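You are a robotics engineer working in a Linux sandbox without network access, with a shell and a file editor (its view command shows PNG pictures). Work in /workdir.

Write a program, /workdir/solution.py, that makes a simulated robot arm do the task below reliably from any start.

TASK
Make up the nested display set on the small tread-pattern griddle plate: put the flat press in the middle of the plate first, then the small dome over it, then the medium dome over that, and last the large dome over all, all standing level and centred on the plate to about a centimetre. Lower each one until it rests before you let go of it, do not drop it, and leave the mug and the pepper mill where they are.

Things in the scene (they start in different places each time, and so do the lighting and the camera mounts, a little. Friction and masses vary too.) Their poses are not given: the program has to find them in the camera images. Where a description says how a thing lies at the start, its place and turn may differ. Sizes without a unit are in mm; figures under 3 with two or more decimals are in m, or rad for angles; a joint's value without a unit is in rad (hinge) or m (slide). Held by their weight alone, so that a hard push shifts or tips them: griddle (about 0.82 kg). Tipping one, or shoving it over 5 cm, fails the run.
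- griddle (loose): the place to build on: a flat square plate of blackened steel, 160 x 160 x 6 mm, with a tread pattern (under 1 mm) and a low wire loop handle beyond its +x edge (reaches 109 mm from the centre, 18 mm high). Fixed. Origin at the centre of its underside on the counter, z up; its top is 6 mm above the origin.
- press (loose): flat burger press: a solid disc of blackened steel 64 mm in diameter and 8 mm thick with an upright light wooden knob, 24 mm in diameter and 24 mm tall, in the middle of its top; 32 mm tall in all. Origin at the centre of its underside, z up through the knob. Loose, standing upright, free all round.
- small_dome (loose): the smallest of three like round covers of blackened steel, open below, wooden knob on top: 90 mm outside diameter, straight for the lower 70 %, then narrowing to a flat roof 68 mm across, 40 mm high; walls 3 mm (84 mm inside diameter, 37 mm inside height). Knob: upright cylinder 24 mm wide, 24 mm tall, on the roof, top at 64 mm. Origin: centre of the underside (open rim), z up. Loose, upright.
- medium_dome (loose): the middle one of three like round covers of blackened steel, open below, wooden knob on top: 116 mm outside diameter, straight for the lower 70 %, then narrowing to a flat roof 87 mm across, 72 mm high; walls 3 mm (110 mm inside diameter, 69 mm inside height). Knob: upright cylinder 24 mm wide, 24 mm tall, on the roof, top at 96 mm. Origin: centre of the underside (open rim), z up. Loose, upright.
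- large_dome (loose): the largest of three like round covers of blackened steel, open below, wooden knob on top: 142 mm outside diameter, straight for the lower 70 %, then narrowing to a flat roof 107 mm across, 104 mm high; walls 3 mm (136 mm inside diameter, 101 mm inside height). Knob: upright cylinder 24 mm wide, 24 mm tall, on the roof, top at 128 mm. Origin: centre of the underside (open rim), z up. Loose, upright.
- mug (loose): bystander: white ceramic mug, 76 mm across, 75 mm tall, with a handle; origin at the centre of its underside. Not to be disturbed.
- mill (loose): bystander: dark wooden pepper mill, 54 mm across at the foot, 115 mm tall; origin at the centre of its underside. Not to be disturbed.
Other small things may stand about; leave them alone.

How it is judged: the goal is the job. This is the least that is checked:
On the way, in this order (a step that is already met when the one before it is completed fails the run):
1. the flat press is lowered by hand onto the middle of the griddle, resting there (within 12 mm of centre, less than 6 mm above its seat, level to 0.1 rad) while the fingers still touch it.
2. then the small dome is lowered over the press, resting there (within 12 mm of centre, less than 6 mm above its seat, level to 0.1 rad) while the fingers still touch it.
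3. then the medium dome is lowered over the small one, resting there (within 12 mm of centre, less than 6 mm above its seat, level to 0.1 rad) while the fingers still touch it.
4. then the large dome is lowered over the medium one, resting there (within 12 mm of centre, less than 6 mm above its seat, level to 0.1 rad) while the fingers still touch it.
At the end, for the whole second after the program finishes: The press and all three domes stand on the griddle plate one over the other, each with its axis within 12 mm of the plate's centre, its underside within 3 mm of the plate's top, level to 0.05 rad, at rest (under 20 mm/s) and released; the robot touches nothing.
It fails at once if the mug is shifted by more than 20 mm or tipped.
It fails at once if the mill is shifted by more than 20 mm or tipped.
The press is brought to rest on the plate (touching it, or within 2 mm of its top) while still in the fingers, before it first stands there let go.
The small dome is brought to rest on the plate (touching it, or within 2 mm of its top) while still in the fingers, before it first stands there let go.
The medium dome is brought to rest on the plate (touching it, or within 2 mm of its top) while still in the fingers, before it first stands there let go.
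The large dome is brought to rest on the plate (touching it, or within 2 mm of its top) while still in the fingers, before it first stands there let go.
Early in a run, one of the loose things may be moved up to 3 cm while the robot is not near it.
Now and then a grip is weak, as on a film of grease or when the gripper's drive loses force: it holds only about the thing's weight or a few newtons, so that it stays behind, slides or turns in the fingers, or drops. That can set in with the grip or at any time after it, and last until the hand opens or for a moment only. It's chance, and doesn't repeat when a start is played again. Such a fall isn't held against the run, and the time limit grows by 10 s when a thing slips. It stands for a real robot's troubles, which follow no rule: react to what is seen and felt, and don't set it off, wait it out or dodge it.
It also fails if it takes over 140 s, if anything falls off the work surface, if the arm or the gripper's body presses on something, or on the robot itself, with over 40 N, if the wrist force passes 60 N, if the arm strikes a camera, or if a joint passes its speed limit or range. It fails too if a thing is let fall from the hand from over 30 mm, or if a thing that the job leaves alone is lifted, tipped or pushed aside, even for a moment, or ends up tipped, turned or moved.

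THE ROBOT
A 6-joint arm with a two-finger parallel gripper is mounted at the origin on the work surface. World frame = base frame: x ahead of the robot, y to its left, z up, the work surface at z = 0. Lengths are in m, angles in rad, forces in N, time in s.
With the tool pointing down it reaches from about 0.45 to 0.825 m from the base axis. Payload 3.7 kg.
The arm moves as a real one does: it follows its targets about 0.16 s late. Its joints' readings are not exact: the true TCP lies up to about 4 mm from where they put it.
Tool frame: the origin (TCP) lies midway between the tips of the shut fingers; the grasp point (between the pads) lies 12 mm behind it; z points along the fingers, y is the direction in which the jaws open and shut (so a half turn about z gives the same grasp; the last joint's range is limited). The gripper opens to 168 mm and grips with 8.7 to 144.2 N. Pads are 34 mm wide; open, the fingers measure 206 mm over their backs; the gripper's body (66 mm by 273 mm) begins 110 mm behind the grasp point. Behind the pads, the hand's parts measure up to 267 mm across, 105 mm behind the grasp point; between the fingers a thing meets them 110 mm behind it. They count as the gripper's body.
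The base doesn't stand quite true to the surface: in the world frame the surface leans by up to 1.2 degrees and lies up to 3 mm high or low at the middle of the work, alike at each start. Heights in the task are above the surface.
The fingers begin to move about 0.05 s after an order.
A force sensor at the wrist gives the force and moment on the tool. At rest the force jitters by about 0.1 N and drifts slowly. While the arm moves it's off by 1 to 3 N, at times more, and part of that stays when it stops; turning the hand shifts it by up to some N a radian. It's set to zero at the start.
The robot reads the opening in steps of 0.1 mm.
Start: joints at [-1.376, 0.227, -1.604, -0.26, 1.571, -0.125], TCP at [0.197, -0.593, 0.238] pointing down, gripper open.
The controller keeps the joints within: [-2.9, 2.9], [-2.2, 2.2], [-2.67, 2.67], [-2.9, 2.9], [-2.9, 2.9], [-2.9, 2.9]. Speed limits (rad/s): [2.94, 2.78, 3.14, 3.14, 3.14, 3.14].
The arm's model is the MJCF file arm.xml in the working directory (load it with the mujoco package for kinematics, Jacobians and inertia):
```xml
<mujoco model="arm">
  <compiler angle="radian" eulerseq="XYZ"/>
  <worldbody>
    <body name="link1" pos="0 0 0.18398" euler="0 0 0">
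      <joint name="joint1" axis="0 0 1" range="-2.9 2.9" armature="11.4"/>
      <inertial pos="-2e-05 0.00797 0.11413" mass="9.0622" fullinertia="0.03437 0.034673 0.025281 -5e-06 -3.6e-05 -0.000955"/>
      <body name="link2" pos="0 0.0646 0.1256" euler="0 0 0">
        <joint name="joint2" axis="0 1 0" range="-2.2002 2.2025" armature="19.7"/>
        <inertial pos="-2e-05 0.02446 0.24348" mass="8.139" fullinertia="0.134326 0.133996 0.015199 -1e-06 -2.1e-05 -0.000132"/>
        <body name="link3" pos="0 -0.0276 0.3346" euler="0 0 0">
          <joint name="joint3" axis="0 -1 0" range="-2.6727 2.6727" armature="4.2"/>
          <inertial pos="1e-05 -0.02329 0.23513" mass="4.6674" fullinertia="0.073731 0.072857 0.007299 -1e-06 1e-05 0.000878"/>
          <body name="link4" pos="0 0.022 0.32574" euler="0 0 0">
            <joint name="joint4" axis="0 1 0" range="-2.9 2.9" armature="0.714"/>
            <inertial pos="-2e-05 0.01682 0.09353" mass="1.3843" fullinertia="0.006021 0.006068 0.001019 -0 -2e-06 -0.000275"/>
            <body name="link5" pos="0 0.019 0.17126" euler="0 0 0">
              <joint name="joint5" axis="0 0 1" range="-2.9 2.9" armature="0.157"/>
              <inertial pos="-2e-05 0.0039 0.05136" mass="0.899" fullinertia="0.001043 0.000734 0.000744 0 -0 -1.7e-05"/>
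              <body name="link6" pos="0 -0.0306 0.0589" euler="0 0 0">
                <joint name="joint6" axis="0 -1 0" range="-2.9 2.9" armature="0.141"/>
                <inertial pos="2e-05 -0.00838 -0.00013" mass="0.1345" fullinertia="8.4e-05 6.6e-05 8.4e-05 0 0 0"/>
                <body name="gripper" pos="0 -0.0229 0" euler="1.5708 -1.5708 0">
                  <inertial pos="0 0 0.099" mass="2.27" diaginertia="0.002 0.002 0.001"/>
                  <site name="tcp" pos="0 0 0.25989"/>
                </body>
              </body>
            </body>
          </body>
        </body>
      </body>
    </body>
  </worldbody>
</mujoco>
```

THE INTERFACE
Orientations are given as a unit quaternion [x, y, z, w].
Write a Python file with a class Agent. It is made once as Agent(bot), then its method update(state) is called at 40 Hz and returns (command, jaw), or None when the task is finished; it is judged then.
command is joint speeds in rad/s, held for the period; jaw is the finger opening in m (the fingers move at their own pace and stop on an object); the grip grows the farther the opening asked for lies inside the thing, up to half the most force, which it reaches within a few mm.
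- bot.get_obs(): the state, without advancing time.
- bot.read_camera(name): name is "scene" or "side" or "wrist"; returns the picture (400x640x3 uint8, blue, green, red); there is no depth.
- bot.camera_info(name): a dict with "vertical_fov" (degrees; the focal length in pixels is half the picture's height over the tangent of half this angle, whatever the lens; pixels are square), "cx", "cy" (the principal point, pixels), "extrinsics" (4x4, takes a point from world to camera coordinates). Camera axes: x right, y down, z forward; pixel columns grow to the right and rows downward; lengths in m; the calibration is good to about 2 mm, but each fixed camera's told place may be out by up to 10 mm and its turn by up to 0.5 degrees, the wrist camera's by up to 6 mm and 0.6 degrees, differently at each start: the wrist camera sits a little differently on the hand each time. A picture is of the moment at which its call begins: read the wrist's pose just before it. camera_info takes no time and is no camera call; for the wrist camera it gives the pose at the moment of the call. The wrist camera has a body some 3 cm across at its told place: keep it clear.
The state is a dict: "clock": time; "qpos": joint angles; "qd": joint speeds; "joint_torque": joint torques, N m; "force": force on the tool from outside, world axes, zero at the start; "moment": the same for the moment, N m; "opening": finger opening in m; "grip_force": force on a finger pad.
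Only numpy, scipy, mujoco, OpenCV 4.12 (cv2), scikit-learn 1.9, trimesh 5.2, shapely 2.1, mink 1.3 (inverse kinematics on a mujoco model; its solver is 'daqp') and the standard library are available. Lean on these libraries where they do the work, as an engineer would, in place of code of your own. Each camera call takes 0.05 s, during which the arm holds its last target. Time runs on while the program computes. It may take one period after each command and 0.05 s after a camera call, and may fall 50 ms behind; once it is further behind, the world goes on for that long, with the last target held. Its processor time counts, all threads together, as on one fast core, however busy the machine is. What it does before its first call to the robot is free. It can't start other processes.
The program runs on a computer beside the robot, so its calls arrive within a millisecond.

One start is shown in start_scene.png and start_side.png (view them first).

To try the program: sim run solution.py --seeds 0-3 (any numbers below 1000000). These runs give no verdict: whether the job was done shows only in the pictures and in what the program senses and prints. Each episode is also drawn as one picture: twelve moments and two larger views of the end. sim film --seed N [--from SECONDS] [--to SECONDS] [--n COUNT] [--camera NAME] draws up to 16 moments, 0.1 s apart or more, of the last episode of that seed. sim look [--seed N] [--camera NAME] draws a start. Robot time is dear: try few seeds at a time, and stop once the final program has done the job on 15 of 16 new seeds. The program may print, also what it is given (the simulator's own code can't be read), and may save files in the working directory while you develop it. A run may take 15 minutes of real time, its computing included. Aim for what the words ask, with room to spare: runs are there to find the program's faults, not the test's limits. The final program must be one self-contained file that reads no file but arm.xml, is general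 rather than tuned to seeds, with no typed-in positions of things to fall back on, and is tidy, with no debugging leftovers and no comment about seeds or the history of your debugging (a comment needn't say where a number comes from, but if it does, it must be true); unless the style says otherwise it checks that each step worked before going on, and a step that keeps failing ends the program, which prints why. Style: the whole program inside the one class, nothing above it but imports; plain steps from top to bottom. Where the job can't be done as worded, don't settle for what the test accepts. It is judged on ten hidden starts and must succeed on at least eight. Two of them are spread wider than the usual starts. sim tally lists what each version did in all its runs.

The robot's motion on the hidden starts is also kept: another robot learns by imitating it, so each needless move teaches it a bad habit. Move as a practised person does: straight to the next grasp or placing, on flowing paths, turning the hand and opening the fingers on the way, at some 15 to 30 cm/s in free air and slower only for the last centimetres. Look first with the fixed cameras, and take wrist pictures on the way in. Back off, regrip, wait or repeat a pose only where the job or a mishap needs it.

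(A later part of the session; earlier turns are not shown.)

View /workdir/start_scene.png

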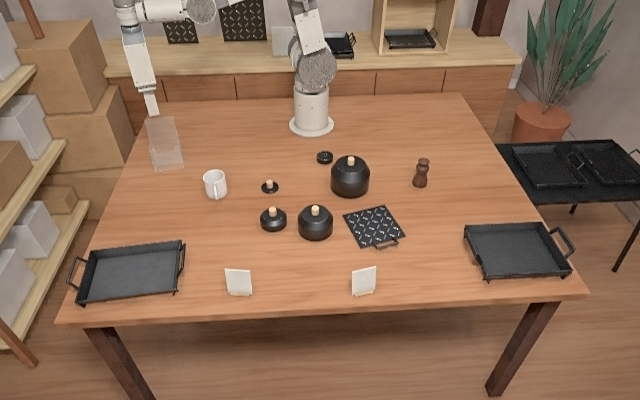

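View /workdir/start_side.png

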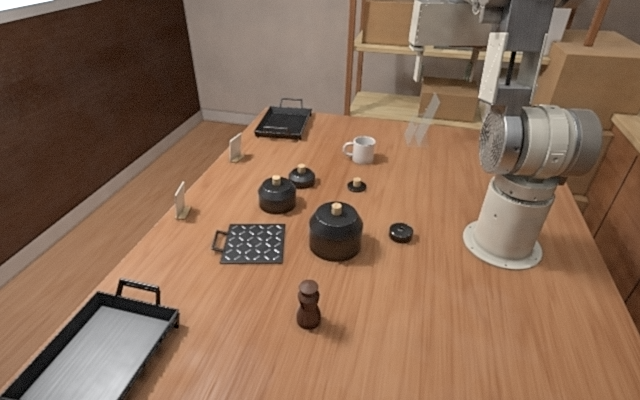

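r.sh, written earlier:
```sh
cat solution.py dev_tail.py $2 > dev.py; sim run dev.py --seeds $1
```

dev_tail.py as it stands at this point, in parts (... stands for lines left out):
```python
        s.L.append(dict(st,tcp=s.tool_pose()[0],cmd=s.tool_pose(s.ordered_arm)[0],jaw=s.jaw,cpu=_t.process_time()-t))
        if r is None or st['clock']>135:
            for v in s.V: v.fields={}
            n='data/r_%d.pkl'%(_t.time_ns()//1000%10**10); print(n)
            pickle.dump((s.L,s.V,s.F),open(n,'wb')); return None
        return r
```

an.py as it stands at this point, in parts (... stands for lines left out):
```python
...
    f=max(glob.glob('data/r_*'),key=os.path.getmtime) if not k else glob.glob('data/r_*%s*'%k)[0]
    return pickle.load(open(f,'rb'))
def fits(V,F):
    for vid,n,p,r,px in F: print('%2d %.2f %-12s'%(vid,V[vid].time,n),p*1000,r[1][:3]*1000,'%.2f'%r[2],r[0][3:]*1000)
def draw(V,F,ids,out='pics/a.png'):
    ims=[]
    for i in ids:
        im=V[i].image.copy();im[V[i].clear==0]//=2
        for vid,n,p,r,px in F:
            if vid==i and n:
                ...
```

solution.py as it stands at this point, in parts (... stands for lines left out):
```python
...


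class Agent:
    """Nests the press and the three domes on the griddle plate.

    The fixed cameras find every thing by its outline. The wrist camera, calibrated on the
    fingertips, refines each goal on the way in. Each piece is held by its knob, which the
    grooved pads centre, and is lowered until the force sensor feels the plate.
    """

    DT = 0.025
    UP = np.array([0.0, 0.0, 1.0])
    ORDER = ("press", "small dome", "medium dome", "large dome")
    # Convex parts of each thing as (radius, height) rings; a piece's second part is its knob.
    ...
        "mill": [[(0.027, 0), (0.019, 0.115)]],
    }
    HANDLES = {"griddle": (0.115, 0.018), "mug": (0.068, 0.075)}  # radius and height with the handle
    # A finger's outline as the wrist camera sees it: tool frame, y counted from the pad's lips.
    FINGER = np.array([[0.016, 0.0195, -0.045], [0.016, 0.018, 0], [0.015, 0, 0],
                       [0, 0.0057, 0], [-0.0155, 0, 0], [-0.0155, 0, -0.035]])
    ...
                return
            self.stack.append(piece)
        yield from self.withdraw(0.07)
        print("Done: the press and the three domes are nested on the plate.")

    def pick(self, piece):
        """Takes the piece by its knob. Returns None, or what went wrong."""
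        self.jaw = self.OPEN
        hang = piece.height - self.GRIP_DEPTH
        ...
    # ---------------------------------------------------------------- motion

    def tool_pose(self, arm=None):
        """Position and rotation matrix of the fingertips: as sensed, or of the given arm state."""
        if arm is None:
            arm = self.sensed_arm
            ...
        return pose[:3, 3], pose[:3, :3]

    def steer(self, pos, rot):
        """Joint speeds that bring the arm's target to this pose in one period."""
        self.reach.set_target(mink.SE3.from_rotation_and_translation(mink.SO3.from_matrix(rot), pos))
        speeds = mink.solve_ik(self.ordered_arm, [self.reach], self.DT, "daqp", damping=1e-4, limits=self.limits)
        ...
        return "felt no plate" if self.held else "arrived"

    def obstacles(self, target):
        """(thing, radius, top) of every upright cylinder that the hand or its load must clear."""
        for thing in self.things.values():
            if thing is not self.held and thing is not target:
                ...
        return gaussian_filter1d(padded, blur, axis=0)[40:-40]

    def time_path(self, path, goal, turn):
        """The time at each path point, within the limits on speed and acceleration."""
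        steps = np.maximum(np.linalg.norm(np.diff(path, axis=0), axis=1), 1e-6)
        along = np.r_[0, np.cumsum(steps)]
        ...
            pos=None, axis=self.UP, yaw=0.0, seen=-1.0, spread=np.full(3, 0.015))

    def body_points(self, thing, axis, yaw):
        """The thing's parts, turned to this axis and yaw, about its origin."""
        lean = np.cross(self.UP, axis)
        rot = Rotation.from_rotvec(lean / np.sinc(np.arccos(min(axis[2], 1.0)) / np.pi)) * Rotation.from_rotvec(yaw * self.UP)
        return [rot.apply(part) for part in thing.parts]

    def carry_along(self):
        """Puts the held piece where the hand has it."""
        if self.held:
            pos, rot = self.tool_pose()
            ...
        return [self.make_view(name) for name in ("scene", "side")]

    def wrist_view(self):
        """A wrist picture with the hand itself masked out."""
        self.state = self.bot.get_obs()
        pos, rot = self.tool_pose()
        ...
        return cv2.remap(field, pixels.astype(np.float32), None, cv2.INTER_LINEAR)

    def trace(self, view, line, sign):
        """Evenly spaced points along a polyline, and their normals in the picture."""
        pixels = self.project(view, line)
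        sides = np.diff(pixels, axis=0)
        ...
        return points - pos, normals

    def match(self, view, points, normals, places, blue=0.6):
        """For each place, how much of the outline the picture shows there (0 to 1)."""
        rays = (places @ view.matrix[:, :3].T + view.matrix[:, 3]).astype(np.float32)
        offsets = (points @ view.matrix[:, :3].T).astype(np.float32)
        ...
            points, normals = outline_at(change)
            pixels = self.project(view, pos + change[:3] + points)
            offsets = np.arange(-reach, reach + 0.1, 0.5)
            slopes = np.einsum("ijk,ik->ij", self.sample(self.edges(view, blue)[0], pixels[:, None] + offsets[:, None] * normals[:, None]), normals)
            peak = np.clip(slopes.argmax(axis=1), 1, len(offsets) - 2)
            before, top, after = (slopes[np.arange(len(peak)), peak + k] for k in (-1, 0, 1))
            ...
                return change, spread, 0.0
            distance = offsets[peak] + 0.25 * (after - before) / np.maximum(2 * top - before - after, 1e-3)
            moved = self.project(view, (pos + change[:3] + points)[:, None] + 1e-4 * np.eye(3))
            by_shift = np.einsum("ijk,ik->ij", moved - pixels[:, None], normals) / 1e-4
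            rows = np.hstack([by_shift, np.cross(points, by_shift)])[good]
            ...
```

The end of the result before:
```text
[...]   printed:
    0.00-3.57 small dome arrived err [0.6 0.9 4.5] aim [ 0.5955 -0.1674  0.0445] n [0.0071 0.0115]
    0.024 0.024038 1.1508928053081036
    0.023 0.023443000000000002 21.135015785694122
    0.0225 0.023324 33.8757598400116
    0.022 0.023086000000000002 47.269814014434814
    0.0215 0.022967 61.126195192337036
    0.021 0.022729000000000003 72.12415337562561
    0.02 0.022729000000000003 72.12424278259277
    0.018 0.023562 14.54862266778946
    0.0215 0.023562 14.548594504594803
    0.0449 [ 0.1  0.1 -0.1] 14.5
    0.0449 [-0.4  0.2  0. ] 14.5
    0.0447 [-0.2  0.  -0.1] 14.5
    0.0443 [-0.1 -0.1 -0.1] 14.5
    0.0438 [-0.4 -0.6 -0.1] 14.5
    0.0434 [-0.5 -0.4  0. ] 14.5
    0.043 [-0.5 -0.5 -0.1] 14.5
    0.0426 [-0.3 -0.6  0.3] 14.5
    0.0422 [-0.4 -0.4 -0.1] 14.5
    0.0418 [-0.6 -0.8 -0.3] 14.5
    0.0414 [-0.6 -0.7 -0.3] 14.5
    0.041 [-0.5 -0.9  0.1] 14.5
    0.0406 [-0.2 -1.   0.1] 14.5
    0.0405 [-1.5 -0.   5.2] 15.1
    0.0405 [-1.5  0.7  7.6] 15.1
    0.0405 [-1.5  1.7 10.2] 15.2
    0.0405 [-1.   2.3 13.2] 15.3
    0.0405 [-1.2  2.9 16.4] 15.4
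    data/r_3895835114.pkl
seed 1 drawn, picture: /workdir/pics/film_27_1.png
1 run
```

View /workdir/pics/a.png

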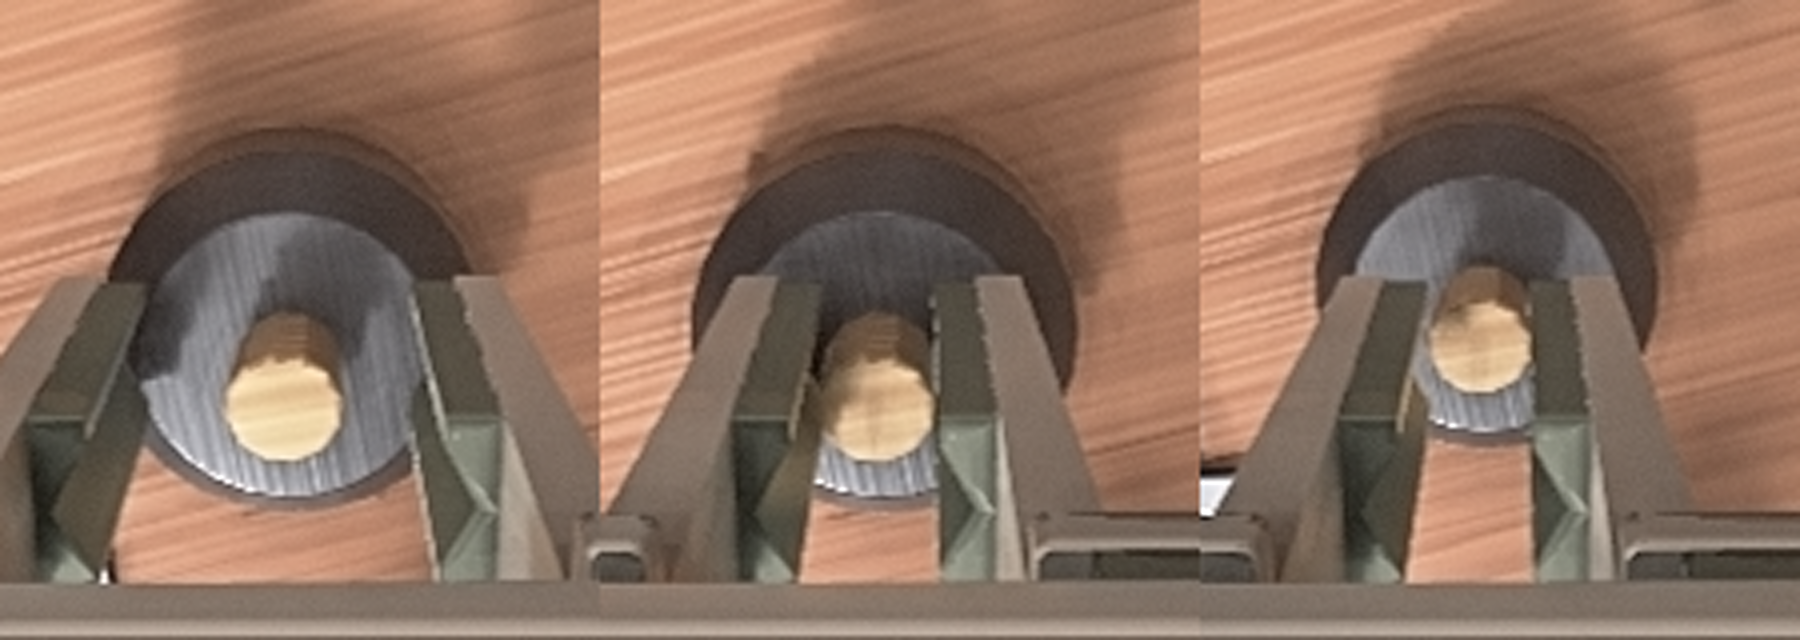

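```bash
cd /workdir; cat > solution.py <<'E'
from collections import deque
from copy import copy
from types import SimpleNamespace

import cv2
import mink
import mujoco
import numpy as np
from scipy.ndimage import gaussian_filter1d
from scipy.spatial import ConvexHull
from scipy.spatial.transform import Rotation


class Agent:
    """Nests the press and the three domes on the griddle plate.

    The fixed cameras find every thing by its outline. The wrist camera, calibrated on the
    fingertips, refines each goal on the way in and watches the piece in the hand. Each piece
    is held by its knob and lowered until the force sensor feels the plate.

    The steps are generators that yield one command of joint speeds per period. A step that
    can fail returns None when it worked, and otherwise says what went wrong.
    """

    DT = 0.025
    UP = np.array([0.0, 0.0, 1.0])
    ORDER = ("press", "small dome", "medium dome", "large dome")
    # Convex parts of each thing as (radius, height) rings; a piece's second part is its knob.
    SHAPES = {
        "press": [[(0.032, 0), (0.032, 0.008)], [(0.012, 0.008), (0.012, 0.032)]],
        "small dome": [[(0.045, 0), (0.045, 0.028), (0.034, 0.040)], [(0.012, 0.040), (0.012, 0.064)]],
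        "medium dome": [[(0.058, 0), (0.058, 0.0504), (0.0435, 0.072)], [(0.012, 0.072), (0.012, 0.096)]],
        "large dome": [[(0.071, 0), (0.071, 0.0728), (0.0535, 0.104)], [(0.012, 0.104), (0.012, 0.128)]],
        "griddle": [[(0.1131, 0), (0.1131, 0.006)]],  # a ring of four corners
        "mug": [[(0.038, 0), (0.038, 0.075)]],
        "mill": [[(0.027, 0), (0.019, 0.115)]],
    }
    WITH_HANDLE = {"griddle": (0.115, 0.018), "mug": (0.068, 0.075)}  # radius, height
    # Outlines are edges in red minus a share of blue; grey and white things need a larger share.
    BLUE = {"griddle": 0.85, "fingers": 0.85, "mug": 1.6}
    # A finger's outline as the wrist camera sees it: tool frame, y counted from the pad's face.
    FINGER = np.array([[0.016, 0.0195, -0.045], [0.016, 0.018, 0], [0.015, 0, 0],
                       [0, 0.0057, 0], [-0.0155, 0, 0], [-0.0155, 0, -0.035]])
    PLATE_TOP = 0.006
    GRIP_DEPTH = 0.019  # fingertips below the top of the knob
    OPEN = 0.056
    SHUT = 0.0228  # some 25 N on a knob: firm, yet it gives way if the piece meets something
    SPEED, ACCEL, CREEP = 0.28, 0.7, 0.012
    TRIES = 5

    def __init__(self, bot):
        cv2.setNumThreads(1)
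        self.bot = bot
        model = mujoco.MjModel.from_xml_path("arm.xml")
        self.sensed_arm = mink.Configuration(model)
        self.ordered_arm = mink.Configuration(model)
        self.reach = mink.FrameTask("tcp", "site", position_cost=1.0, orientation_cost=0.3)
        self.limits = [mink.ConfigurationLimit(model, min_distance_from_limits=0.03),
                       mink.VelocityLimit(model, {f"joint{i}": 2.4 for i in range(1, 7)})]
        self.things = {name: self.new_thing(name) for name in self.SHAPES}
        self.plate = self.things["griddle"]
        self.stack = []
        self.held = None
        self.in_hand = np.zeros(3)  # the held piece's origin in the tool frame
        self.surface, self.normal = np.zeros(3), self.UP
        self.mount, self.mount_support = None, -1.0
        self.forces = deque(maxlen=14)
        self.chores = deque()  # picture work, done one item per period
        self.speeds = np.zeros(6)
        self.steps = self.job()

    def update(self, state):
        self.state = state
        self.forces.append(state["force"])
        self.speeds = next(self.steps, None)
        return None if self.speeds is None else (self.speeds, self.jaw)

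    # ---------------------------------------------------------------- the job

    def job(self):
        self.jaw = self.state["opening"]
        self.ordered_arm.update(self.state["qpos"])
        self.wrist_view()
        trouble = self.survey()
        if trouble:
            print(f"Stopped: {trouble}.")
            return
        while len(self.stack) < len(self.ORDER):
            piece = self.things[self.ORDER[len(self.stack)]]
            trouble = (yield from self.pick(piece)) or (yield from self.place(piece))
            if not trouble:
                self.stack.append(piece)
                continue
            print(f"{piece.name}: {trouble}")
            piece.failures += 1
            trouble = yield from self.recover(piece)
            if trouble or piece.failures == self.TRIES:
                print(f"Stopped at the {piece.name}: {trouble or 'it keeps going wrong'}.")
                return
        yield from self.withdraw(0.06)
        print("Done: the press and the three domes are nested on the plate.")

    def pick(self, piece):
        """Takes the piece by its knob."""
        def grasp():
            return piece.pos + (piece.height - self.GRIP_DEPTH) * piece.axis

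        self.jaw = self.OPEN
        rot = self.choose_rotation(grasp(), piece.axis, piece)
        trouble = yield from self.travel(grasp, rot, piece, lead=self.GRIP_DEPTH + 0.03)
        if trouble:
            return f"{trouble} on the way to the knob"
        self.jaw = self.SHUT
        yield np.zeros(6)
        self.recheck_table(piece)
        for _ in range(24):
            if self.state["grip_force"] > 15:
                break
            yield np.zeros(6)
        if self.state["grip_force"] < 15 or self.state["opening"] > 0.028:
            return "no firm grip on the knob"
        pos, rot = self.tool_pose()
        self.held, self.in_hand = piece, (piece.pos - pos) @ rot * [1, 0, 1]
        return None

    def place(self, piece):
        """Rests the held piece in the middle of the plate, lets go and checks that it stands there."""
        def middle():
            return self.plate.pos + self.PLATE_TOP * self.normal

        inner_height = self.stack[-1].height if self.stack else 0.015
        trouble = yield from self.set_down(middle, self.plate, lead=inner_height + 0.03)
        return trouble or self.check_centred(piece)

    def set_down(self, spot, target, lead):
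        """Carries the held piece to spot(), lowers it until it rests and lets go."""
        def aim():
            return spot() - rot @ self.in_hand

        rot = self.choose_rotation(spot() + self.in_hand[2] * self.normal, self.normal, None)
        trouble = yield from self.travel(aim, rot, target, lead)
        if trouble:
            return f"{trouble} while it was carried"
        yield from self.wait(0.15)
        yield from self.release()
        return None

    def release(self):
        self.carry_along()
        self.held, self.jaw = None, self.OPEN
        for _ in range(40):
            if self.state["opening"] > 0.026:
                break
            yield np.zeros(6)

    def check_centred(self, piece):
        """Sees whether the piece's knob stands over the middle of the plate."""
        if not self.measure(self.wrist_view(), piece, knob_only=True):
            return "its knob is not to be seen on the plate"
        offset = self.off_centre(piece)
        return f"it stands {offset * 1000:.0f} mm off centre" if offset > 0.007 else None

    def recover(self, piece):
        """Finds the piece again after a mishap. If it leans on the others, puts it aside and checks them."""
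        trouble = yield from self.find_again(piece)
        if trouble or not self.stack:
            return trouble
        inner = self.stack[-1]
        if self.off_centre(piece) < 0.011 and piece.axis @ self.normal > 0.997:
            return None
        if self.off_centre(piece) > piece.radius + inner.radius + 0.01:
            return None
        if (yield from self.pick(piece)) or (yield from self.set_down(lambda: piece.home, None, lead=0.04)):
            return (yield from self.find_again(piece))
        yield from self.hover(inner, 0.06)
        if self.check_centred(inner):
            self.stack.pop()
        return None

    def find_again(self, piece):
        """Lets go, and looks for the piece under the hand, then with the fixed cameras."""
        if self.held and self.tool_pose()[0][2] > 0 and self.state["grip_force"] > 2:
            yield from self.lower_until_rest()
        yield from self.release()
        yield from self.withdraw(0.05)
        for attempt in range(3):
            if self.search(self.wrist_view(), piece):
                return None
            if attempt:
                self.relocate(piece)
            yield from self.hover(piece, 0.1)
        return None if self.search(self.wrist_view(), piece) else "it lies out of sight or on its side"

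    # ---------------------------------------------------------------- motion

    def tool_pose(self, arm=None):
        """Position and rotation matrix of the fingertips: as sensed, or of the given arm state."""
        if arm is None:
            arm = self.sensed_arm
            arm.update(self.state["qpos"])
        pose = arm.get_transform_frame_to_world("tcp", "site").as_matrix()
        return pose[:3, 3], pose[:3, :3]

    def steer(self, pos, rot):
        """Joint speeds that bring the arm's target to this pose in one period."""
        self.reach.set_target(mink.SE3.from_rotation_and_translation(mink.SO3.from_matrix(rot), pos))
        speeds = mink.solve_ik(self.ordered_arm, [self.reach], self.DT, "daqp", damping=1e-4, limits=self.limits)
        self.ordered_arm.integrate_inplace(speeds, self.DT)
        return speeds

    def wait(self, seconds):
        for _ in range(round(seconds / self.DT)):
            yield np.zeros(6)

    def brake(self):
        speeds = self.speeds
        for share in (0.6, 0.3, 0.0):
            self.ordered_arm.integrate_inplace(share * speeds, self.DT)
            yield share * speeds

    def push(self):
        """The sudden part of the force on the hand."""
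        return self.forces[-1] - np.median(list(self.forces)[:-3] or self.forces, axis=0)

    def halt_here(self):
        """Takes back the lead that the target has on the arm, so that a contact force does not build up."""
        yield self.steer(self.tool_pose()[0], self.tool_pose(self.ordered_arm)[1])

    def withdraw(self, distance):
        pos, rot = self.tool_pose(self.ordered_arm)
        for u in np.linspace(0, 1, 22)[1:]:
            yield self.steer(pos - rot[:, 2] * distance * u * u * (3 - 2 * u), rot)
        yield from self.wait(0.2)

    def lower_until_rest(self):
        """Lowers a piece that is still in the fingers onto whatever is below it."""
        yield from self.wait(0.2)
        pos, rot = self.tool_pose(self.ordered_arm)
        self.carry_along()
        for depth in np.arange(0, self.held.pos[2] - self.ground(pos) + 0.008, 2 * self.CREEP * self.DT):
            if self.push()[2] > 4.5 or self.state["grip_force"] < 2:
                break
            yield self.steer(pos - depth * self.UP, rot)
        yield from self.halt_here()

    def hover(self, thing, height):
        """Brings the empty hand to this height above the thing."""
        point = thing.pos + (thing.height + height) * self.UP
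        yield from self.travel(lambda: point, self.choose_rotation(point, self.UP, None), None, lead=0.0)
        yield from self.wait(0.2)

    def travel(self, aim, rot, target, lead):
        """One flowing move to aim() and rot, ending with a straight approach of about `lead`.

        Wrist pictures of the target correct the aim on the way. With a piece in hand the move
        ends in a creep that goes on until the piece touches down.
        """
        start, start_rot = self.tool_pose(self.ordered_arm)
        goal, axis = aim(), -rot[:, 2]
        turn = Rotation.from_matrix(rot @ start_rot.T).as_rotvec()
        path = self.plan_path(start, goal, axis, target, lead)
        times = self.time_path(path, np.linalg.norm(turn))
        heights = (path - goal) @ axis
        landing_time = times[np.flatnonzero(heights >= min(0.6 * lead, heights.max()))[-1]]
        last_shot = self.state["clock"]
        trusted_after = last_shot - 2.0 if not (self.held and self.stack) else 0.0
        shift, shift_speed = np.zeros(3), np.zeros(3)
        t, pace, shot = 0.0, 1.0, False
        while t < times[-1]:
            offset = self.tool_pose()[0] - aim()
            height = offset @ axis
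            aside = np.linalg.norm(offset - height * axis)
            landing = t > landing_time
            push = self.push()
            if self.held and self.state["grip_force"] < 2:
                yield from self.brake()
                return "it slipped from the fingers"
            if self.held and landing and height < 0.005 and push[2] > 4.5:
                yield from self.halt_here()
                return None
            if push[2] > 10 or np.hypot(*push[:2]) > 18:
                yield from self.halt_here()
                return "something was touched"
            if landing and target and target.seen < trusted_after:
                yield from self.brake()
                return f"the {target.name} was not seen"

            # A picture halts the target for two periods; the periods before and after make up for that.
            shoot = (aside < 0.22 or self.held) and height > 0.45 * lead and self.state["clock"] > last_shot + 0.3
            step = self.DT * (1 + bool(shoot) + bool(shot))
            error = aim() - goal - shift
            shift_speed += self.DT * (80 * error - 18 * shift_speed)
            shift += step * shift_speed
            astray = aside < 0.06 and height < lead + 0.03 and np.linalg.norm(error) > 0.006
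            pace += 0.25 * ((0.2 if astray else 1.0) - pace)
            t += step * pace
            u = min(t / max(landing_time, 0.3), 1.0)
            point = np.array([np.interp(t, times, column) for column in path.T])
            yield self.steer(point + shift, Rotation.from_rotvec(turn * u * u * (3 - 2 * u)).as_matrix() @ start_rot)
            shot = shoot
            if shoot:
                last_shot = self.state["clock"]
                self.look_on_the_way(target)
            elif self.chores:
                self.measure(*self.chores.popleft())
        if self.held:
            return "no touchdown was felt"
        return None if np.linalg.norm(self.tool_pose(self.ordered_arm)[0] - aim()) < 0.005 else "the arm fell short"

    def obstacles(self, but):
        """(thing, radius, top) of every upright cylinder that the hand or its load must clear."""
        for thing in self.things.values():
            if thing is not self.held and thing is not but:
                lean = np.linalg.norm(np.cross(thing.axis, self.normal))
                for radius, top in thing.bounds:
                    yield thing, radius + lean * top, thing.pos[2] + top + lean * radius

    def choose_rotation(self, goal, axis, piece):
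        """The hand's rotation at the goal: along this axis, turned little, clear of the neighbours."""
        start, rot = self.tool_pose(self.ordered_arm)
        twists = np.radians(np.arange(-90, 91, 5))
        twist_now = np.arctan2(rot[1, 0], rot[0, 0]) - np.arctan2(start[1], start[0])
        yaws = np.arctan2(goal[1], goal[0]) + twists
        cost = np.abs(twists - twist_now) + 0.3 * np.abs(twists)
        cost += 20 * (axis[1] * np.cos(yaws) - axis[0] * np.sin(yaws)) ** 2  # keeps the wide body level
        hand = ((0.017, self.OPEN / 2 + 0.02, 0.0), (0.035, 0.137, 0.117))  # half sizes, height above the tips
        for thing, radius, top in self.obstacles(piece):
            for half_x, half_y, above in hand:
                centre = goal + above * axis
                dx, dy = (thing.pos - centre)[:2]
                along, across = dx * np.cos(yaws) + dy * np.sin(yaws), dy * np.cos(yaws) - dx * np.sin(yaws)
                if top > centre[2] - 0.02 and thing is not self.plate and thing not in self.stack:
                    gap = np.hypot(np.maximum(np.abs(along) - half_x, 0), np.maximum(np.abs(across) - half_y, 0))
                    cost += 80 * np.maximum(radius + 0.035 - gap, 0)
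        yaw = yaws[cost.argmin()]
        side = np.cross([np.cos(yaw), np.sin(yaw), 0], axis)
        side /= np.linalg.norm(side)
        return np.column_stack([np.cross(axis, side), side, -axis])

    def plan_path(self, start, goal, axis, target, lead):
        """Points 2 mm apart: up, across, and down the axis onto the goal, with rounded corners."""
        height = (start - goal) @ axis
        aside = np.linalg.norm(start - goal - height * axis)
        if aside < 0.012 and self.held:
            corners, rounding = [start, start + 0.01 * axis, goal + (max(height, 0) + 0.01) * axis, goal], 1.5
        elif aside < 0.5 * (height - lead) + 0.008:
            corners, rounding = [start, goal + min(height, lead) * axis, goal], 5
        else:
            first = start + self.UP * (0.04 if self.held or self.stack else 0.0)
            corners, rounding = [start, *self.best_route(first, goal + lead * axis, target), goal], 9
        if self.held:
            corners.append(goal - 0.008 * axis)
        corners = np.array(corners)
        along = np.r_[0, np.cumsum(np.linalg.norm(np.diff(corners, axis=0), axis=1))]
        even = np.linspace(0, along[-1], int(along[-1] / 0.002) + 3)
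        path = np.column_stack([np.interp(even, along, column) for column in corners.T])
        padded = np.pad(path, ((40, 40), (0, 0)), mode="reflect", reflect_type="odd")
        return gaussian_filter1d(padded, rounding, axis=0)[40:-40]

    def best_route(self, first, last, target):
        """The shortest of some bowed routes, each drawn taut over what stands in its way."""
        hang, width = 0.0, self.OPEN / 2 + 0.02
        if self.held:
            lean = np.linalg.norm(np.cross(self.held.axis, self.normal))
            hang, width = self.in_hand[2] + lean * self.held.radius, self.held.radius + lean * self.in_hand[2]
        u = np.linspace(0, 1, 60)
        routes = []
        for bow in np.linspace(-0.4, 0.4, 17):
            route = first + np.outer(u, last - first) + np.outer(4 * u * (1 - u) * bow, np.cross(self.UP, last - first))
            floor = np.where(self.in_work_area(route, margin=-0.04), route[:, 2], np.maximum(route[:, 2], first[2]))
            cost = 0.0
            for thing, radius, top in self.obstacles(target if self.held else None):
                near = np.linalg.norm((route - thing.pos)[:, :2], axis=1) < radius + width + 0.025
                floor[near] = np.maximum(floor[near], top + hang + 0.03)
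                if self.held and thing is not self.plate and thing not in self.stack:
                    cost += near.mean() * np.linalg.norm(last - first) * (0.4 if thing.name in self.ORDER else 1.0)
            hull = ConvexHull(np.vstack([np.column_stack([u, floor]), [[0, -1], [1, -1]]])).vertices
            hull = np.sort(hull[hull < len(u)])
            route[:, 2] = np.interp(u, u[hull], floor[hull])
            reach = np.linalg.norm(route[:, :2], axis=1)
            cost += 10 * max(min(0.45, reach[0], reach[-1]) - reach.min(), reach.max() - max(0.79, reach[0], reach[-1]))
            cost += np.linalg.norm(np.diff(np.vstack([first, route, last]), axis=0), axis=1).sum()
            routes.append((cost, route))
        return min(routes, key=lambda entry: entry[0])[1]

    def time_path(self, path, turn):
        """The time at each path point, within the limits on speed and acceleration."""
        steps = np.maximum(np.linalg.norm(np.diff(path, axis=0), axis=1), 1e-6)
        along = np.r_[0, np.cumsum(steps)]
        bend = np.linalg.norm(np.gradient(np.gradient(path, along, axis=0), along, axis=0), axis=1)
        speed = np.minimum(min(self.SPEED, 0.7 * along[-1] / max(turn, 0.01)), np.sqrt(1.0 / (bend + 1e-6)))
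        to_go = along[-1] - along
        speed = np.minimum(speed, self.CREEP + 4 * np.maximum(to_go - 0.01, 0) if self.held else 0.03 + 4 * to_go)
        speed[[0, -1]] = 0.0
        speed = np.sqrt((speed ** 2 + 2 * self.ACCEL * np.abs(along[:, None] - along)).min(axis=1))
        return np.r_[0, np.cumsum(2 * steps / (speed[1:] + speed[:-1]))]

    # ---------------------------------------------------------------- the things

    def new_thing(self, name):
        parts = self.SHAPES[name]
        angles = np.pi / 4 + np.linspace(0, 2 * np.pi, 4 if name == "griddle" else 24, endpoint=False)
        circle = np.column_stack([np.cos(angles), np.sin(angles), 0 * angles])
        return SimpleNamespace(
            name=name, radius=parts[0][0][0], height=parts[-1][-1][1], blue=self.BLUE.get(name, 0.6),
            parts=[np.vstack([radius * circle + z * self.UP for radius, z in part]) for part in parts],
            bounds=[self.WITH_HANDLE[name]] if name in self.WITH_HANDLE else [(p[0][0], p[-1][1]) for p in parts],
            pos=None, axis=self.UP, yaw=0.0, spread=np.full(3, 0.015), seen=-np.inf,
            home=None, home_spread=np.inf, handled=False, failures=0)

    def posed_parts(self, thing, axis, yaw=0.0):
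        """The thing's parts, turned to this axis and yaw, about its origin."""
        rot = Rotation.align_vectors([axis], [self.UP])[0] * Rotation.from_rotvec(yaw * self.UP)
        return [rot.apply(part) for part in thing.parts]

    def carry_along(self):
        """Puts the held piece where the hand has it."""
        if self.held:
            pos, rot = self.tool_pose()
            self.held.pos, self.held.axis = pos + rot @ self.in_hand, -rot[:, 2]
            self.held.spread, self.held.handled = np.array([0.005, 0.005, 0.001]), True

    def off_centre(self, piece):
        return np.linalg.norm(np.cross(piece.pos - self.plate.pos, self.normal))

    def in_work_area(self, points, margin=0.0):
        x, y = points[..., 0], points[..., 1]
        return (np.abs(np.hypot(x, y) - 0.64) < 0.25 + margin) & (np.abs(np.arctan2(y, x)) < 1.1 + 4 * margin)

    def ground(self, points):
        """The height of the work surface under these points."""
        return (points[..., :2] - [0.6, 0]) @ self.surface[:2] + self.surface[2]

    def fit_surface(self):
        """Takes the surface's lean and height from where the wrist camera found the things standing."""
        rows = [np.r_[thing.home[:2] - [0.6, 0], 1, thing.home[2]] / thing.home_spread for thing in self.things.values()]
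        rows = np.vstack(rows + [np.eye(3, 4) / [[0.012], [0.012], [0.004]]])
        self.surface = np.linalg.lstsq(rows[:, :3], rows[:, 3], rcond=None)[0]
        normal = np.r_[-self.surface[:2], 1]
        self.normal = normal / np.linalg.norm(normal)

    # ---------------------------------------------------------------- the fixed cameras

    def survey(self):
        """Finds every thing, the clearest first."""
        views, grid = self.fixed_views(), self.table_grid()
        places = grid.reshape(-1, 3)
        yaws = np.arange(7) * np.pi / 14
        plate_scores = np.array([self.score_places(views, self.plate, grid, yaw) for yaw in yaws])
        scores = {name: plate_scores.max(axis=0) if thing is self.plate else self.score_places(views, thing, grid)
                  for name, thing in self.things.items()}
        while scores:
            thing = self.things[max(scores, key=lambda name: scores[name].max())]
            score = scores.pop(thing.name)
            best = score.argmax()
            if score[best] < 0.25:
                return f"the {thing.name} is not to be seen"
            thing.pos = thing.home = places[best]
            if thing is self.plate:
                thing.yaw = yaws[plate_scores[:, best].argmax()]
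            for name in scores:
                room = min(thing.radius, 0.08) + min(self.things[name].radius, 0.08)
                scores[name][np.linalg.norm(places - thing.pos, axis=1) < room] = 0
        return None

    def recheck_table(self, piece):
        """Sees whether anything that the piece will be carried to or past has been moved."""
        views = self.fixed_views()
        square = np.moveaxis(np.mgrid[-10:11, -10:11, 0:1][..., 0], 0, -1) * 0.005
        for thing in self.things.values():
            if thing is not piece and thing not in self.stack:
                score = self.score_places(views, thing, square + thing.pos, thing.yaw)
                if score.max() > max(0.4, score[len(score) // 2] + 0.2):
                    thing.pos = thing.pos + square.reshape(-1, 3)[score.argmax()]
                    thing.spread = np.full(3, 0.015)

    def relocate(self, piece):
        """Looks for one piece over the whole table."""
        grid = self.table_grid()
        places, score = grid.reshape(-1, 3), self.score_places(self.fixed_views(), piece, grid)
        for thing in self.things.values():
            if thing is not piece and thing is not self.plate:
                score[np.linalg.norm(places - thing.pos, axis=1) < thing.radius] = 0
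        piece.pos = places[score.argmax()]

    def fixed_views(self):
        return [self.take_picture(name) for name in ("scene", "side")]

    def table_grid(self):
        return np.moveaxis(np.mgrid[0.15:0.9:0.005, -0.8:0.8:0.005, 0:1][..., 0], 0, -1)

    def score_places(self, views, thing, grid, yaw=0.0):
        """How well the pictures agree that the thing stands at each place of a 5 mm grid."""
        places = grid.reshape(-1, 3)
        inside = np.flatnonzero(self.in_work_area(places))
        tiles = (places[inside, :2] - places[0, :2]) // 0.25 @ [100, 1]
        parts = self.posed_parts(thing, self.UP, yaw)
        total = 0.0
        for view in views:
            score = np.zeros(len(places), np.float32)
            for tile in np.unique(tiles):
                these = inside[tiles == tile]
                outline = self.outline(view, parts, places[these].mean(axis=0))
                score[these] = self.match(view, thing.blue, *outline, places[these])
            # Each camera's told pose is a little out, so their peaks may lie some way apart.
            total += cv2.GaussianBlur(cv2.dilate(score.reshape(grid.shape[:2]), np.ones((5, 5))), (0, 0), 1.0)
        return total.ravel() / len(views)

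    # ---------------------------------------------------------------- the wrist camera

    def wrist_view(self):
        """A wrist picture with the hand itself masked out."""
        self.state = self.bot.get_obs()
        pos, rot = self.tool_pose()
        tool = np.vstack([np.column_stack([rot, pos]), [0, 0, 0, 1]])
        view = self.take_picture("wrist")
        if self.mount_support < 0.9 and not self.held and not self.stack:
            self.calibrate_wrist(view, view.told @ tool)
        view.matrix = view.lens @ (self.mount @ np.linalg.inv(tool))[:3]
        gap = self.state["opening"] / 2
        boxes = [((-0.031, 0.031), (-0.16, 0.16), (-0.15, -0.128))]
        for side in (-1, 1):
            boxes.append(((-0.017, 0.017), (side * gap, side * (gap + 0.021)), (-0.13, 0.001)))
            boxes.append(((-0.03, 0.03), (side * (gap + 0.01), side * (gap + 0.06)), (-0.13, -0.116)))
        for box in boxes:
            self.mask(view, np.array(np.meshgrid(*box)).reshape(3, -1).T @ rot.T + pos)
        return view

    def calibrate_wrist(self, view, told_mount):
        """Finds the camera's true mount from where it sees the fingers; the clearest picture counts."""
        view = copy(view)
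        view.matrix, blue = view.lens @ told_mount[:3], self.BLUE["fingers"]
        eye = np.linalg.inv(told_mount)[:3, 3]
        finger = self.FINGER + [0, self.state["opening"] / 2, 0]
        traces = [self.trace(view, finger * [1, side, 1], -side) for side in (1, -1)]
        points, normals = (np.vstack(rows) for rows in zip(*traces))
        shifts = np.mgrid[-8:9, -8:9, -6:7:2].reshape(3, -1).T * 0.001
        shift = shifts[self.match(view, blue, points, normals, shifts).argmax()]
        points = points - eye
        fit = self.fit(view, blue, lambda change: (points + np.cross(change[3:], points), normals), eye,
                       np.repeat([0.004, 0.005], 3), shift)
        if fit.support > self.mount_support:
            turn = Rotation.from_rotvec(fit.turn).as_matrix()
            self.mount = told_mount @ np.vstack([np.column_stack([turn, fit.pos - turn @ eye]), [0, 0, 0, 1]])
            self.mount_support = fit.support
            for thing in self.things.values():
                thing.spread = thing.spread + 0.003

    def look_on_the_way(self, target):
        """Takes a picture, measures the load and the target now and leaves the rest for the next periods."""
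        view = self.wrist_view()
        if self.held:
            self.measure_in_hand(view)
            self.carry_along()
            self.mask(view, self.posed_parts(self.held, self.held.axis)[0] * [1.04, 1.04, 1] + self.held.pos)
        if target:
            self.measure(view, target, knob_only=target.handled and self.off_centre(target) < 0.08)
        others = [self.plate] + [self.things[name] for name in self.ORDER]
        self.chores = deque((view, thing) for thing in others if thing is not target and not thing.handled)

    def measure_in_hand(self, view):
        """Sees whether the held piece has slid in the fingers."""
        view = copy(view)
        view.matrix, piece = view.lens @ self.mount[:3], self.held
        parts = [part * [1, -1, -1] for part in piece.parts]
        places = self.in_hand + np.mgrid[-4:5, 0:1, -5:19].reshape(3, -1).T * 0.001
        best = places[self.match(view, piece.blue, *self.outline(view, parts, self.in_hand), places).argmax()]
        fit = self.fit_parts(view, piece.blue, parts, best, np.array([0.004, 0.001, 0.006, 0.002, 0.002, 1e-4]))
        if fit.support > 0.7 * fit.visible and np.linalg.norm(fit.pos - self.in_hand) > 0.003:
            self.in_hand = fit.pos

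    def measure(self, view, thing, knob_only=False):
        """Updates a thing's pose if the picture shows it well, and says whether it did."""
        column, row = self.project(view, thing.pos)
        if not (40 < column < 600 and 20 < row < 290):
            return False
        shifts = np.mgrid[-16:17, -16:17, 0:1].reshape(3, -1).T * 0.003
        yaws = thing.yaw + np.array([0, -0.1, 0.1] if thing is self.plate else [0])
        axis = thing.axis if thing.handled else self.normal
        options = [self.posed_parts(thing, axis, yaw) for yaw in yaws]
        if knob_only:
            options = [[None, options[0][1]]]
        scores = np.array([self.match(view, thing.blue, *self.outline(view, parts, thing.pos), thing.pos + shifts)
                           for parts in options])
        expected = np.linalg.norm(shifts, axis=1) < 0.007
        moved = thing.spread[0] > 0.01 or scores.max() > 1.4 * scores[0, expected].max()
        if not moved:
            scores[1:], scores[0, ~expected] = -1, -1
        option, best = np.unravel_index(scores.argmax(), scores.shape)
        spread = np.array([0.015, 0.015, thing.spread[2] + 0.002]) if moved else thing.spread + 0.001
        lean = 0.05 if axis @ self.normal < 0.998 else 0.004
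        fit = self.fit_parts(view, thing.blue, options[option], thing.pos,
                             np.r_[spread, lean, lean, 0.05 if thing is self.plate else 1e-4], shifts[best])
        if fit.support < max(0.6 * fit.visible, 0.4 if moved else 0.25):
            return False
        thing.pos, thing.spread, thing.seen = fit.pos, fit.spread, view.time
        thing.yaw = yaws[option] + fit.turn[2]
        if thing.handled:
            thing.axis = Rotation.from_rotvec(fit.turn).apply(axis)
        else:
            thing.home, thing.home_spread = fit.pos, fit.spread[2] + 0.001
            self.fit_surface()
            thing.axis = self.normal
        return True

    def search(self, view, piece):
        """Looks for a fallen piece, level or leaning, around where it was last. Says whether it was found."""
        places = piece.pos + np.mgrid[-30:31, -30:31, 0:1].reshape(3, -1).T * 0.003
        leans = [(0.0, 0.0)] + [(tilt, heading) for tilt, count in ((0.18, 8), (0.38, 12), (0.6, 16))
                                for heading in np.arange(count) * 2 * np.pi / count]
        guesses = []
        for tilt, heading in leans:
            axis = np.array([np.sin(tilt) * np.cos(heading), np.sin(tilt) * np.sin(heading), np.cos(tilt)])
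            places[:, 2] = self.ground(places) + 0.003 + piece.radius * np.sin(tilt)
            parts = self.posed_parts(piece, axis)
            scores = self.match(view, piece.blue, *self.outline(view, parts, places.mean(axis=0)), places)
            guesses.append((scores.max(), places[scores.argmax()].copy(), axis, parts))
        fits = []
        for _, pos, axis, parts in guesses[:1] + sorted(guesses[1:], key=lambda guess: -guess[0])[:6]:
            fit = self.fit_parts(view, piece.blue, parts, pos, np.array([0.01, 0.01, 0.006, 0.1, 0.1, 1e-4]))
            fits.append((fit, Rotation.from_rotvec(fit.turn).apply(axis)))
        fit, axis = max(fits, key=lambda entry: entry[0].support)
        if fit.support < 0.45:
            return False
        piece.pos, piece.spread, piece.seen, piece.handled = fit.pos, fit.spread + 0.002, view.time, True
        piece.axis = axis if axis @ self.normal < 0.998 else self.normal
        return True

    # ---------------------------------------------------------------- outlines in pictures

    def take_picture(self, name):
        info = self.bot.camera_info(name)
        image = self.bot.read_camera(name)
        focal = image.shape[0] / 2 / np.tan(np.radians(info["vertical_fov"]) / 2)
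        lens = np.array([[focal, 0, info["cx"]], [0, focal, info["cy"]], [0, 0, 1]])
        return SimpleNamespace(image=image, lens=lens, told=info["extrinsics"], matrix=lens @ info["extrinsics"][:3],
                               clear=np.ones(image.shape[:2], np.uint8), time=self.state["clock"], edges={})

    def project(self, view, points):
        rays = points @ view.matrix[:, :3].T + view.matrix[:, 3]
        return rays[..., :2] / np.maximum(rays[..., 2:], 0.02)

    def mask(self, view, points):
        hull = cv2.convexHull(self.project(view, points).round().astype(np.int32))
        cv2.fillConvexPoly(view.clear, hull, 0)
        cv2.polylines(view.clear, [hull], True, 0, 3)
        view.edges = {}

    def edges(self, view, blue):
        """The gradient of how wood-coloured the picture is: raw, and with its strength levelled off."""
        if blue not in view.edges:
            wood = cv2.transform(view.image.astype(np.float32), np.array([[-blue, 0, 1.0]]))
            wood = cv2.GaussianBlur(wood, (0, 0), 1.0)
            gx, gy = (cv2.Sobel(wood, -1, dx, 1 - dx, ksize=1, scale=0.5) for dx in (1, 0))
            level = view.clear / cv2.sqrt(gx * gx + gy * gy + 64)
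            view.edges[blue] = cv2.merge([gx, gy]), cv2.merge([gx * level, gy * level])
        return view.edges[blue]

    def trace(self, view, line, sign):
        """Evenly spaced points along a polyline, and their normals in the picture."""
        sides = np.diff(self.project(view, line), axis=0)
        lengths = np.linalg.norm(sides, axis=1) + 1e-9
        along = np.r_[0, np.cumsum(lengths)]
        count = int(np.clip(along[-1] / 3, 10, 72))
        at = (np.arange(count) + 0.5) / count * along[-1]
        normals = (sides[:, ::-1] * [sign, -sign] / lengths[:, None])[np.searchsorted(along, at) - 1]
        return np.column_stack([np.interp(at, along, column) for column in line.T]), normals

    def outline(self, view, parts, pos):
        """Points about pos on the outlines of body and knob, with normals that point from steel to wood."""
        traces = []
        for part, sign in zip(parts, (1, -1)):
            if part is not None:
                hull = cv2.convexHull(self.project(view, part + pos).astype(np.float32), returnPoints=False).ravel()
                traces.append(self.trace(view, part[np.r_[hull, hull[0]]] + pos, sign))
        points, normals = (np.vstack(rows) for rows in zip(*traces))
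        return points - pos, normals

    def match(self, view, blue, points, normals, places):
        """For each place, how much of the outline the picture shows there (0 to 1)."""
        rays = (places @ view.matrix[:, :3].T + view.matrix[:, 3]).astype(np.float32)
        offsets = (points @ view.matrix[:, :3].T).astype(np.float32)
        x, y, depth = (rays[:, None, i] + offsets[:, i] for i in range(3))
        found = cv2.remap(self.edges(view, blue)[1], x / depth, y / depth, cv2.INTER_LINEAR)
        return found.reshape(len(places), -1) @ normals.ravel().astype(np.float32) / len(points)

    def fit_parts(self, view, blue, parts, pos, spread, shift=(0, 0, 0)):
        def outline_at(change):
            turn = Rotation.from_rotvec(change[3:])
            return self.outline(view, [part if part is None else turn.apply(part) for part in parts], pos + change[:3])

        return self.fit(view, blue, outline_at, pos, spread, shift)

    def fit(self, view, blue, outline_at, pos, spread, shift):
        """Fits a rigid outline to the nearest edges by reweighted least squares, starting from pos + shift.

        The unknowns are a shift from pos and a small turn about it; spread is how far each may be
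        expected to go. The result tells which share of the outline is visible and which lies on edges.
        """
        change = np.r_[shift, 0.0, 0.0, 0.0]
        for reach in (5.0, 3.0, 2.0):
            points, normals = outline_at(change)
            pixels = self.project(view, pos + change[:3] + points)
            offsets = np.arange(-reach, reach + 0.1, 0.5)
            probes = (pixels[:, None] + offsets[:, None] * normals[:, None]).astype(np.float32)
            clear = cv2.remap(view.clear, probes, None, cv2.INTER_NEAREST)
            slopes = np.einsum("ijk,ik->ij", cv2.remap(self.edges(view, blue)[0], probes, None, cv2.INTER_LINEAR), normals)
            peak = np.clip((slopes * clear).argmax(axis=1), 1, len(offsets) - 2)
            before, top, after = (slopes[np.arange(len(peak)), peak + k] for k in (-1, 0, 1))
            visible = clear[:, len(offsets) // 2] > 0
            good = visible & (top > 4) & (top >= before) & (top >= after)
            distance = offsets[peak] + 0.25 * (after - before) / np.maximum(2 * top - before - after, 1e-3)
            nudged = self.project(view, (pos + change[:3] + points)[:, None] + 1e-4 * np.eye(3))
            by_shift = np.einsum("ijk,ik->ij", nudged - pixels[:, None], normals) / 1e-4
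            rows = np.hstack([by_shift, np.cross(points, by_shift)])[good]
            wanted, misfit = distance[good] + rows @ change, distance[good]
            for scale in (reach, 1.5, 0.8, 0.6):
                weighted = 2 * rows.T / (1 + (misfit / scale) ** 2) ** 2
                covariance = np.linalg.inv(weighted @ rows + np.diag(spread ** -2.0))
                change = covariance @ weighted @ wanted
                misfit = wanted - rows @ change
        return SimpleNamespace(pos=pos + change[:3], turn=change[3:], spread=np.sqrt(np.diag(covariance))[:3],
                               visible=visible.mean(), support=(np.abs(misfit) < 1.0).sum() / len(points))
E
cat > dev_tail.py <<'E'

import pickle,time as _t
_A=Agent
class Agent(_A):
    def __init__(s,bot):
        super().__init__(bot); s.L=[]; s.V=[]; s.F=[]; s.cur=None; s.weak=False; s.out=[]
    def take_picture(s,name):
        v=super().take_picture(name); v.id=len(s.V); v.name=name; v.state=s.state; s.V.append(v); return v
    def fit(s,view,blue,outline_at,pos,*a,**k):
        r=super().fit(view,blue,outline_at,pos,*a,**k)
        s.F.append((view.id,s.cur,r,s.project(view,r.pos+outline_at(np.r_[r.pos-pos,r.turn])[0]))); return r
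    def measure(s,view,thing,*a,**k):
        s.cur=thing.name; p=thing.pos; seen=thing.seen; r=super().measure(view,thing,*a,**k)
        d=np.linalg.norm((thing.pos-p)[:2])
        if d>(.006 if seen>0 else .018): print('  %.2f jump'%view.time,thing.name,((thing.pos-p)*1000).round(),'seen' if seen>0 else 'first')
        return r
    def recheck_table(s,piece):
        P={n:t.pos for n,t in s.things.items()}; super().recheck_table(piece)
        for n,t in s.things.items():
            if t.pos is not P[n]: print('  recheck',n,((t.pos-P[n])*1000).round())
    def measure_in_hand(s,view):
        s.cur='hand'; p=s.in_hand; super().measure_in_hand(view)
        if p is not s.in_hand: print('  %.2f in_hand'%view.time,((s.in_hand-p)*1000).round(1))
    def search(s,view,piece):
        s.cur='search'; r=super().search(view,piece); print('  %.2f search'%view.time,view.id,r,piece.pos.round(3),piece.axis.round(2),'off %.0f'%(1000*s.off_centre(piece))); return r
    def check_centred(s,piece):
        h=(piece.pos-s.plate.pos)@s.normal-.006; r=super().check_centred(piece)
        s.out.append('%s off %.1f h %.1f sup %.2f/%.2f'%(piece.name[:5],1000*s.off_centre(piece),h*1000,s.F[-1][2].support,s.F[-1][2].visible)); return r
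    def travel(s,aim,rot,target,*a,**k):
        t=s.state['clock']; r=yield from super().travel(aim,rot,target,*a,**k)
        if r: print('  %.2f-%.2f'%(t,s.state['clock']),target and target.name,r,'err',((s.tool_pose()[0]-aim())*1000).round(1))
        return r
    def update(s,st):
        t=_t.process_time()
        try: r=super().update(st)
        except Exception:
            import traceback; print(traceback.format_exc()); r=None
        w=bool(s.held) and st['grip_force']<14
        if w and not s.weak: print('  %.2f weak grip %.1f'%(st['clock'],st['grip_force']),s.held.name)
        s.weak=w
        s.L.append(dict(st,tcp=s.tool_pose()[0],cmd=s.tool_pose(s.ordered_arm)[0],jaw=s.jaw,cpu=_t.process_time()-t,held=s.held and s.held.name))
        if r is None or st['clock']>135:
            for v in s.V: v.edges={}
            n='data/r_%d.pkl'%(_t.time_ns()//1000%10**10); print(' | '.join(s.out)); print(n,'surf',s.surface.round(4),'mount %.2f'%s.mount_support)
            pickle.dump((s.L,s.V,s.F),open(n,'wb')); return None
        return r
E
python - <<'E'
s=open('an.py').read()
a=s.index('def fits');b=s.index('def draw')
s=s[:a]+'''def fits(V,F,only=None):
    for vid,n,r,px in F:
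        if only is None or n in only: print('%2d %.2f %-12s'%(vid,V[vid].time,n),r.pos*1000,r.spread*1000,'%.2f/%.2f'%(r.support,r.visible),r.turn*1000)
'''+s[b:]
s=s.replace('for vid,n,p,r,px in F','for vid,n,r,px in F').replace('r[2]>.45','r.support>.6*r.visible')
open('an.py','w').write(s)
E
bash r.sh 2-5
```

```text
seed 2: ran (39.58 s, 1.12 s of it while the program computed)
  peaks (forces smoothed over 0.04 s; joint_speed as a share of its limit): {'wrist_N': 27.07, 'joint_speed': 0.3}
  printed:
      3.60 jump press [-13. -13. -10.] first
      recheck small dome [10. 25.  0.]
      9.85 jump medium dome [ -8. -19.   4.] first
      10.20 jump small dome [-15. -15.  -2.] first
      19.82 jump large dome [-10. -17.  -9.] first
    medium dome: its knob is not to be seen on the plate
      22.20 search 38 True [ 0.711 -0.013 -0.001] [0.06 0.05 1.  ] off 6
    large dome: its knob is not to be seen on the plate
      31.77 search 53 True [ 0.712 -0.014 -0.006] [-0.    0.01  1.  ] off 6
      31.77-32.62 large dome something was touched err [ 2.  -1.2  7.9]
    large dome: something was touched on the way to the knob
      33.35 search 56 True [ 0.714 -0.014 -0.007] [-0.    0.01  1.  ] off 5
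      33.35-34.17 large dome something was touched err [ 1.1 -0.6  8.3]
    large dome: something was touched on the way to the knob
      34.90 search 58 True [ 0.715 -0.014 -0.006] [-0.    0.01  1.  ] off 5
      34.90-35.74 large dome something was touched err [ 1.7 -0.7  7.7]
    large dome: something was touched on the way to the knob
      36.47 search 60 True [ 0.716 -0.012 -0.007] [-0.    0.01  1.  ] off 2
      36.47-37.32 large dome something was touched err [1.6 0.6 8.1]
    large dome: something was touched on the way to the knob
      38.04 search 63 True [ 0.718 -0.013 -0.007] [-0.    0.01  1.  ] off 5
    Stopped at the large dome: it keeps going wrong.
    press off 1.1 h -4.4 sup 0.61/0.64 | small off 1.0 h -0.8 sup 0.53/0.61 | mediu off 1.5 h -0.2 sup 0.33/0.58 | mediu off 2.6 h -4.7 sup 0.63/0.69 | large off 1.4 h -1.6 sup 0.36/0.64
    data/r_4234405298.pkl surf [ 0.0022 -0.0144 -0.0043] mount 1.00
seed 3: ran (28.36 s, 0.46 s of it while the program computed)
  peaks (forces smoothed over 0.04 s; joint_speed as a share of its limit): {'wrist_N': 16.58, 'joint_speed': 0.3}
  printed:
      3.88 in_hand [-1.6 -0.1  3.9]
    Done: the press and the three domes are nested on the plate.
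    press off 0.0 h -5.6 sup 0.63/0.66 | small off 1.0 h -2.0 sup 0.61/0.64 | mediu off 0.3 h -4.7 sup 0.56/0.61 | large off 0.3 h -4.2 sup 0.44/0.61
    data/r_4205125020.pkl surf [-0.0039 -0.0166 -0.003 ] mount 0.96
seed 4: ran (35.52 s, 0.67 s of it while the program computed)
  peaks (forces smoothed over 0.04 s; joint_speed as a share of its limit): {'wrist_N': 10.84, 'joint_speed': 0.26}
  printed:
      5.61 in_hand [-1.7 -0.1  3.6]
      10.98 weak grip 12.5 small dome
      10.76-11.23 griddle it slipped from the fingers err [  96.2 -361.5   31.5]
    small dome: it slipped from the fingers while it was carried
      12.06 search 17 True [ 0.712 -0.035 -0.007] [-0.    0.01  1.  ] off 378
      19.82 weak grip 13.6 medium dome
      19.48-19.95 griddle it slipped from the fingers err [-212.2  109.5   26. ]
    medium dome: it slipped from the fingers while it was carried
      20.77 search 34 True [ 0.407  0.438 -0.009] [-0.    0.01  1.  ] off 244
    Done: the press and the three domes are nested on the plate.
    press off 0.5 h -5.1 sup 0.68/0.71 | small off 0.7 h -3.1 sup 0.66/0.66 | mediu off 0.5 h -2.4 sup 0.66/0.66 | large off 0.1 h -2.1 sup 0.51/0.63
    data/r_4231619042.pkl surf [ 0.0042 -0.0099 -0.0034] mount 0.99
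seed 5: ran (15.47 s, 0.78 s of it while the program computed)
  peaks (forces smoothed over 0.04 s; joint_speed as a share of its limit): {'wrist_N': 20.06, 'joint_speed': 0.29}
  printed:
      recheck small dome [ 15. -15.   0.]
      5.92 in_hand [-2.4 -0.1  5. ]
      5.45-9.28 griddle no touchdown was felt err [ 0.6 -0.3 -6.7]
    press: no touchdown was felt while it was carried
      10.50 search 15 False [ 0.633 -0.145 -0.001] [-0.01  0.01  1.  ] off 2
      11.63 search 16 False [ 0.633 -0.145 -0.001] [-0.01  0.01  1.  ] off 2
      12.33 search 20 False [ 0.635 -0.15   0.   ] [-0.01  0.01  1.  ] off 7
      14.03 search 26 False [ 0.45  -0.135  0.   ] [-0.01  0.01  1.  ] off 180
    Stopped at the press: it lies out of sight or on its side.
    
    data/r_4190305041.pkl surf [-0.0006 -0.0128 -0.0023] mount 0.95
seed 2 drawn, picture: /workdir/pics/film_31_2.png
seed 3 drawn, picture: /workdir/pics/film_31_3.png
seed 4 drawn, picture: /workdir/pics/film_31_4.png
seed 5 drawn, picture: /workdir/pics/film_31_5.png
4 run
```

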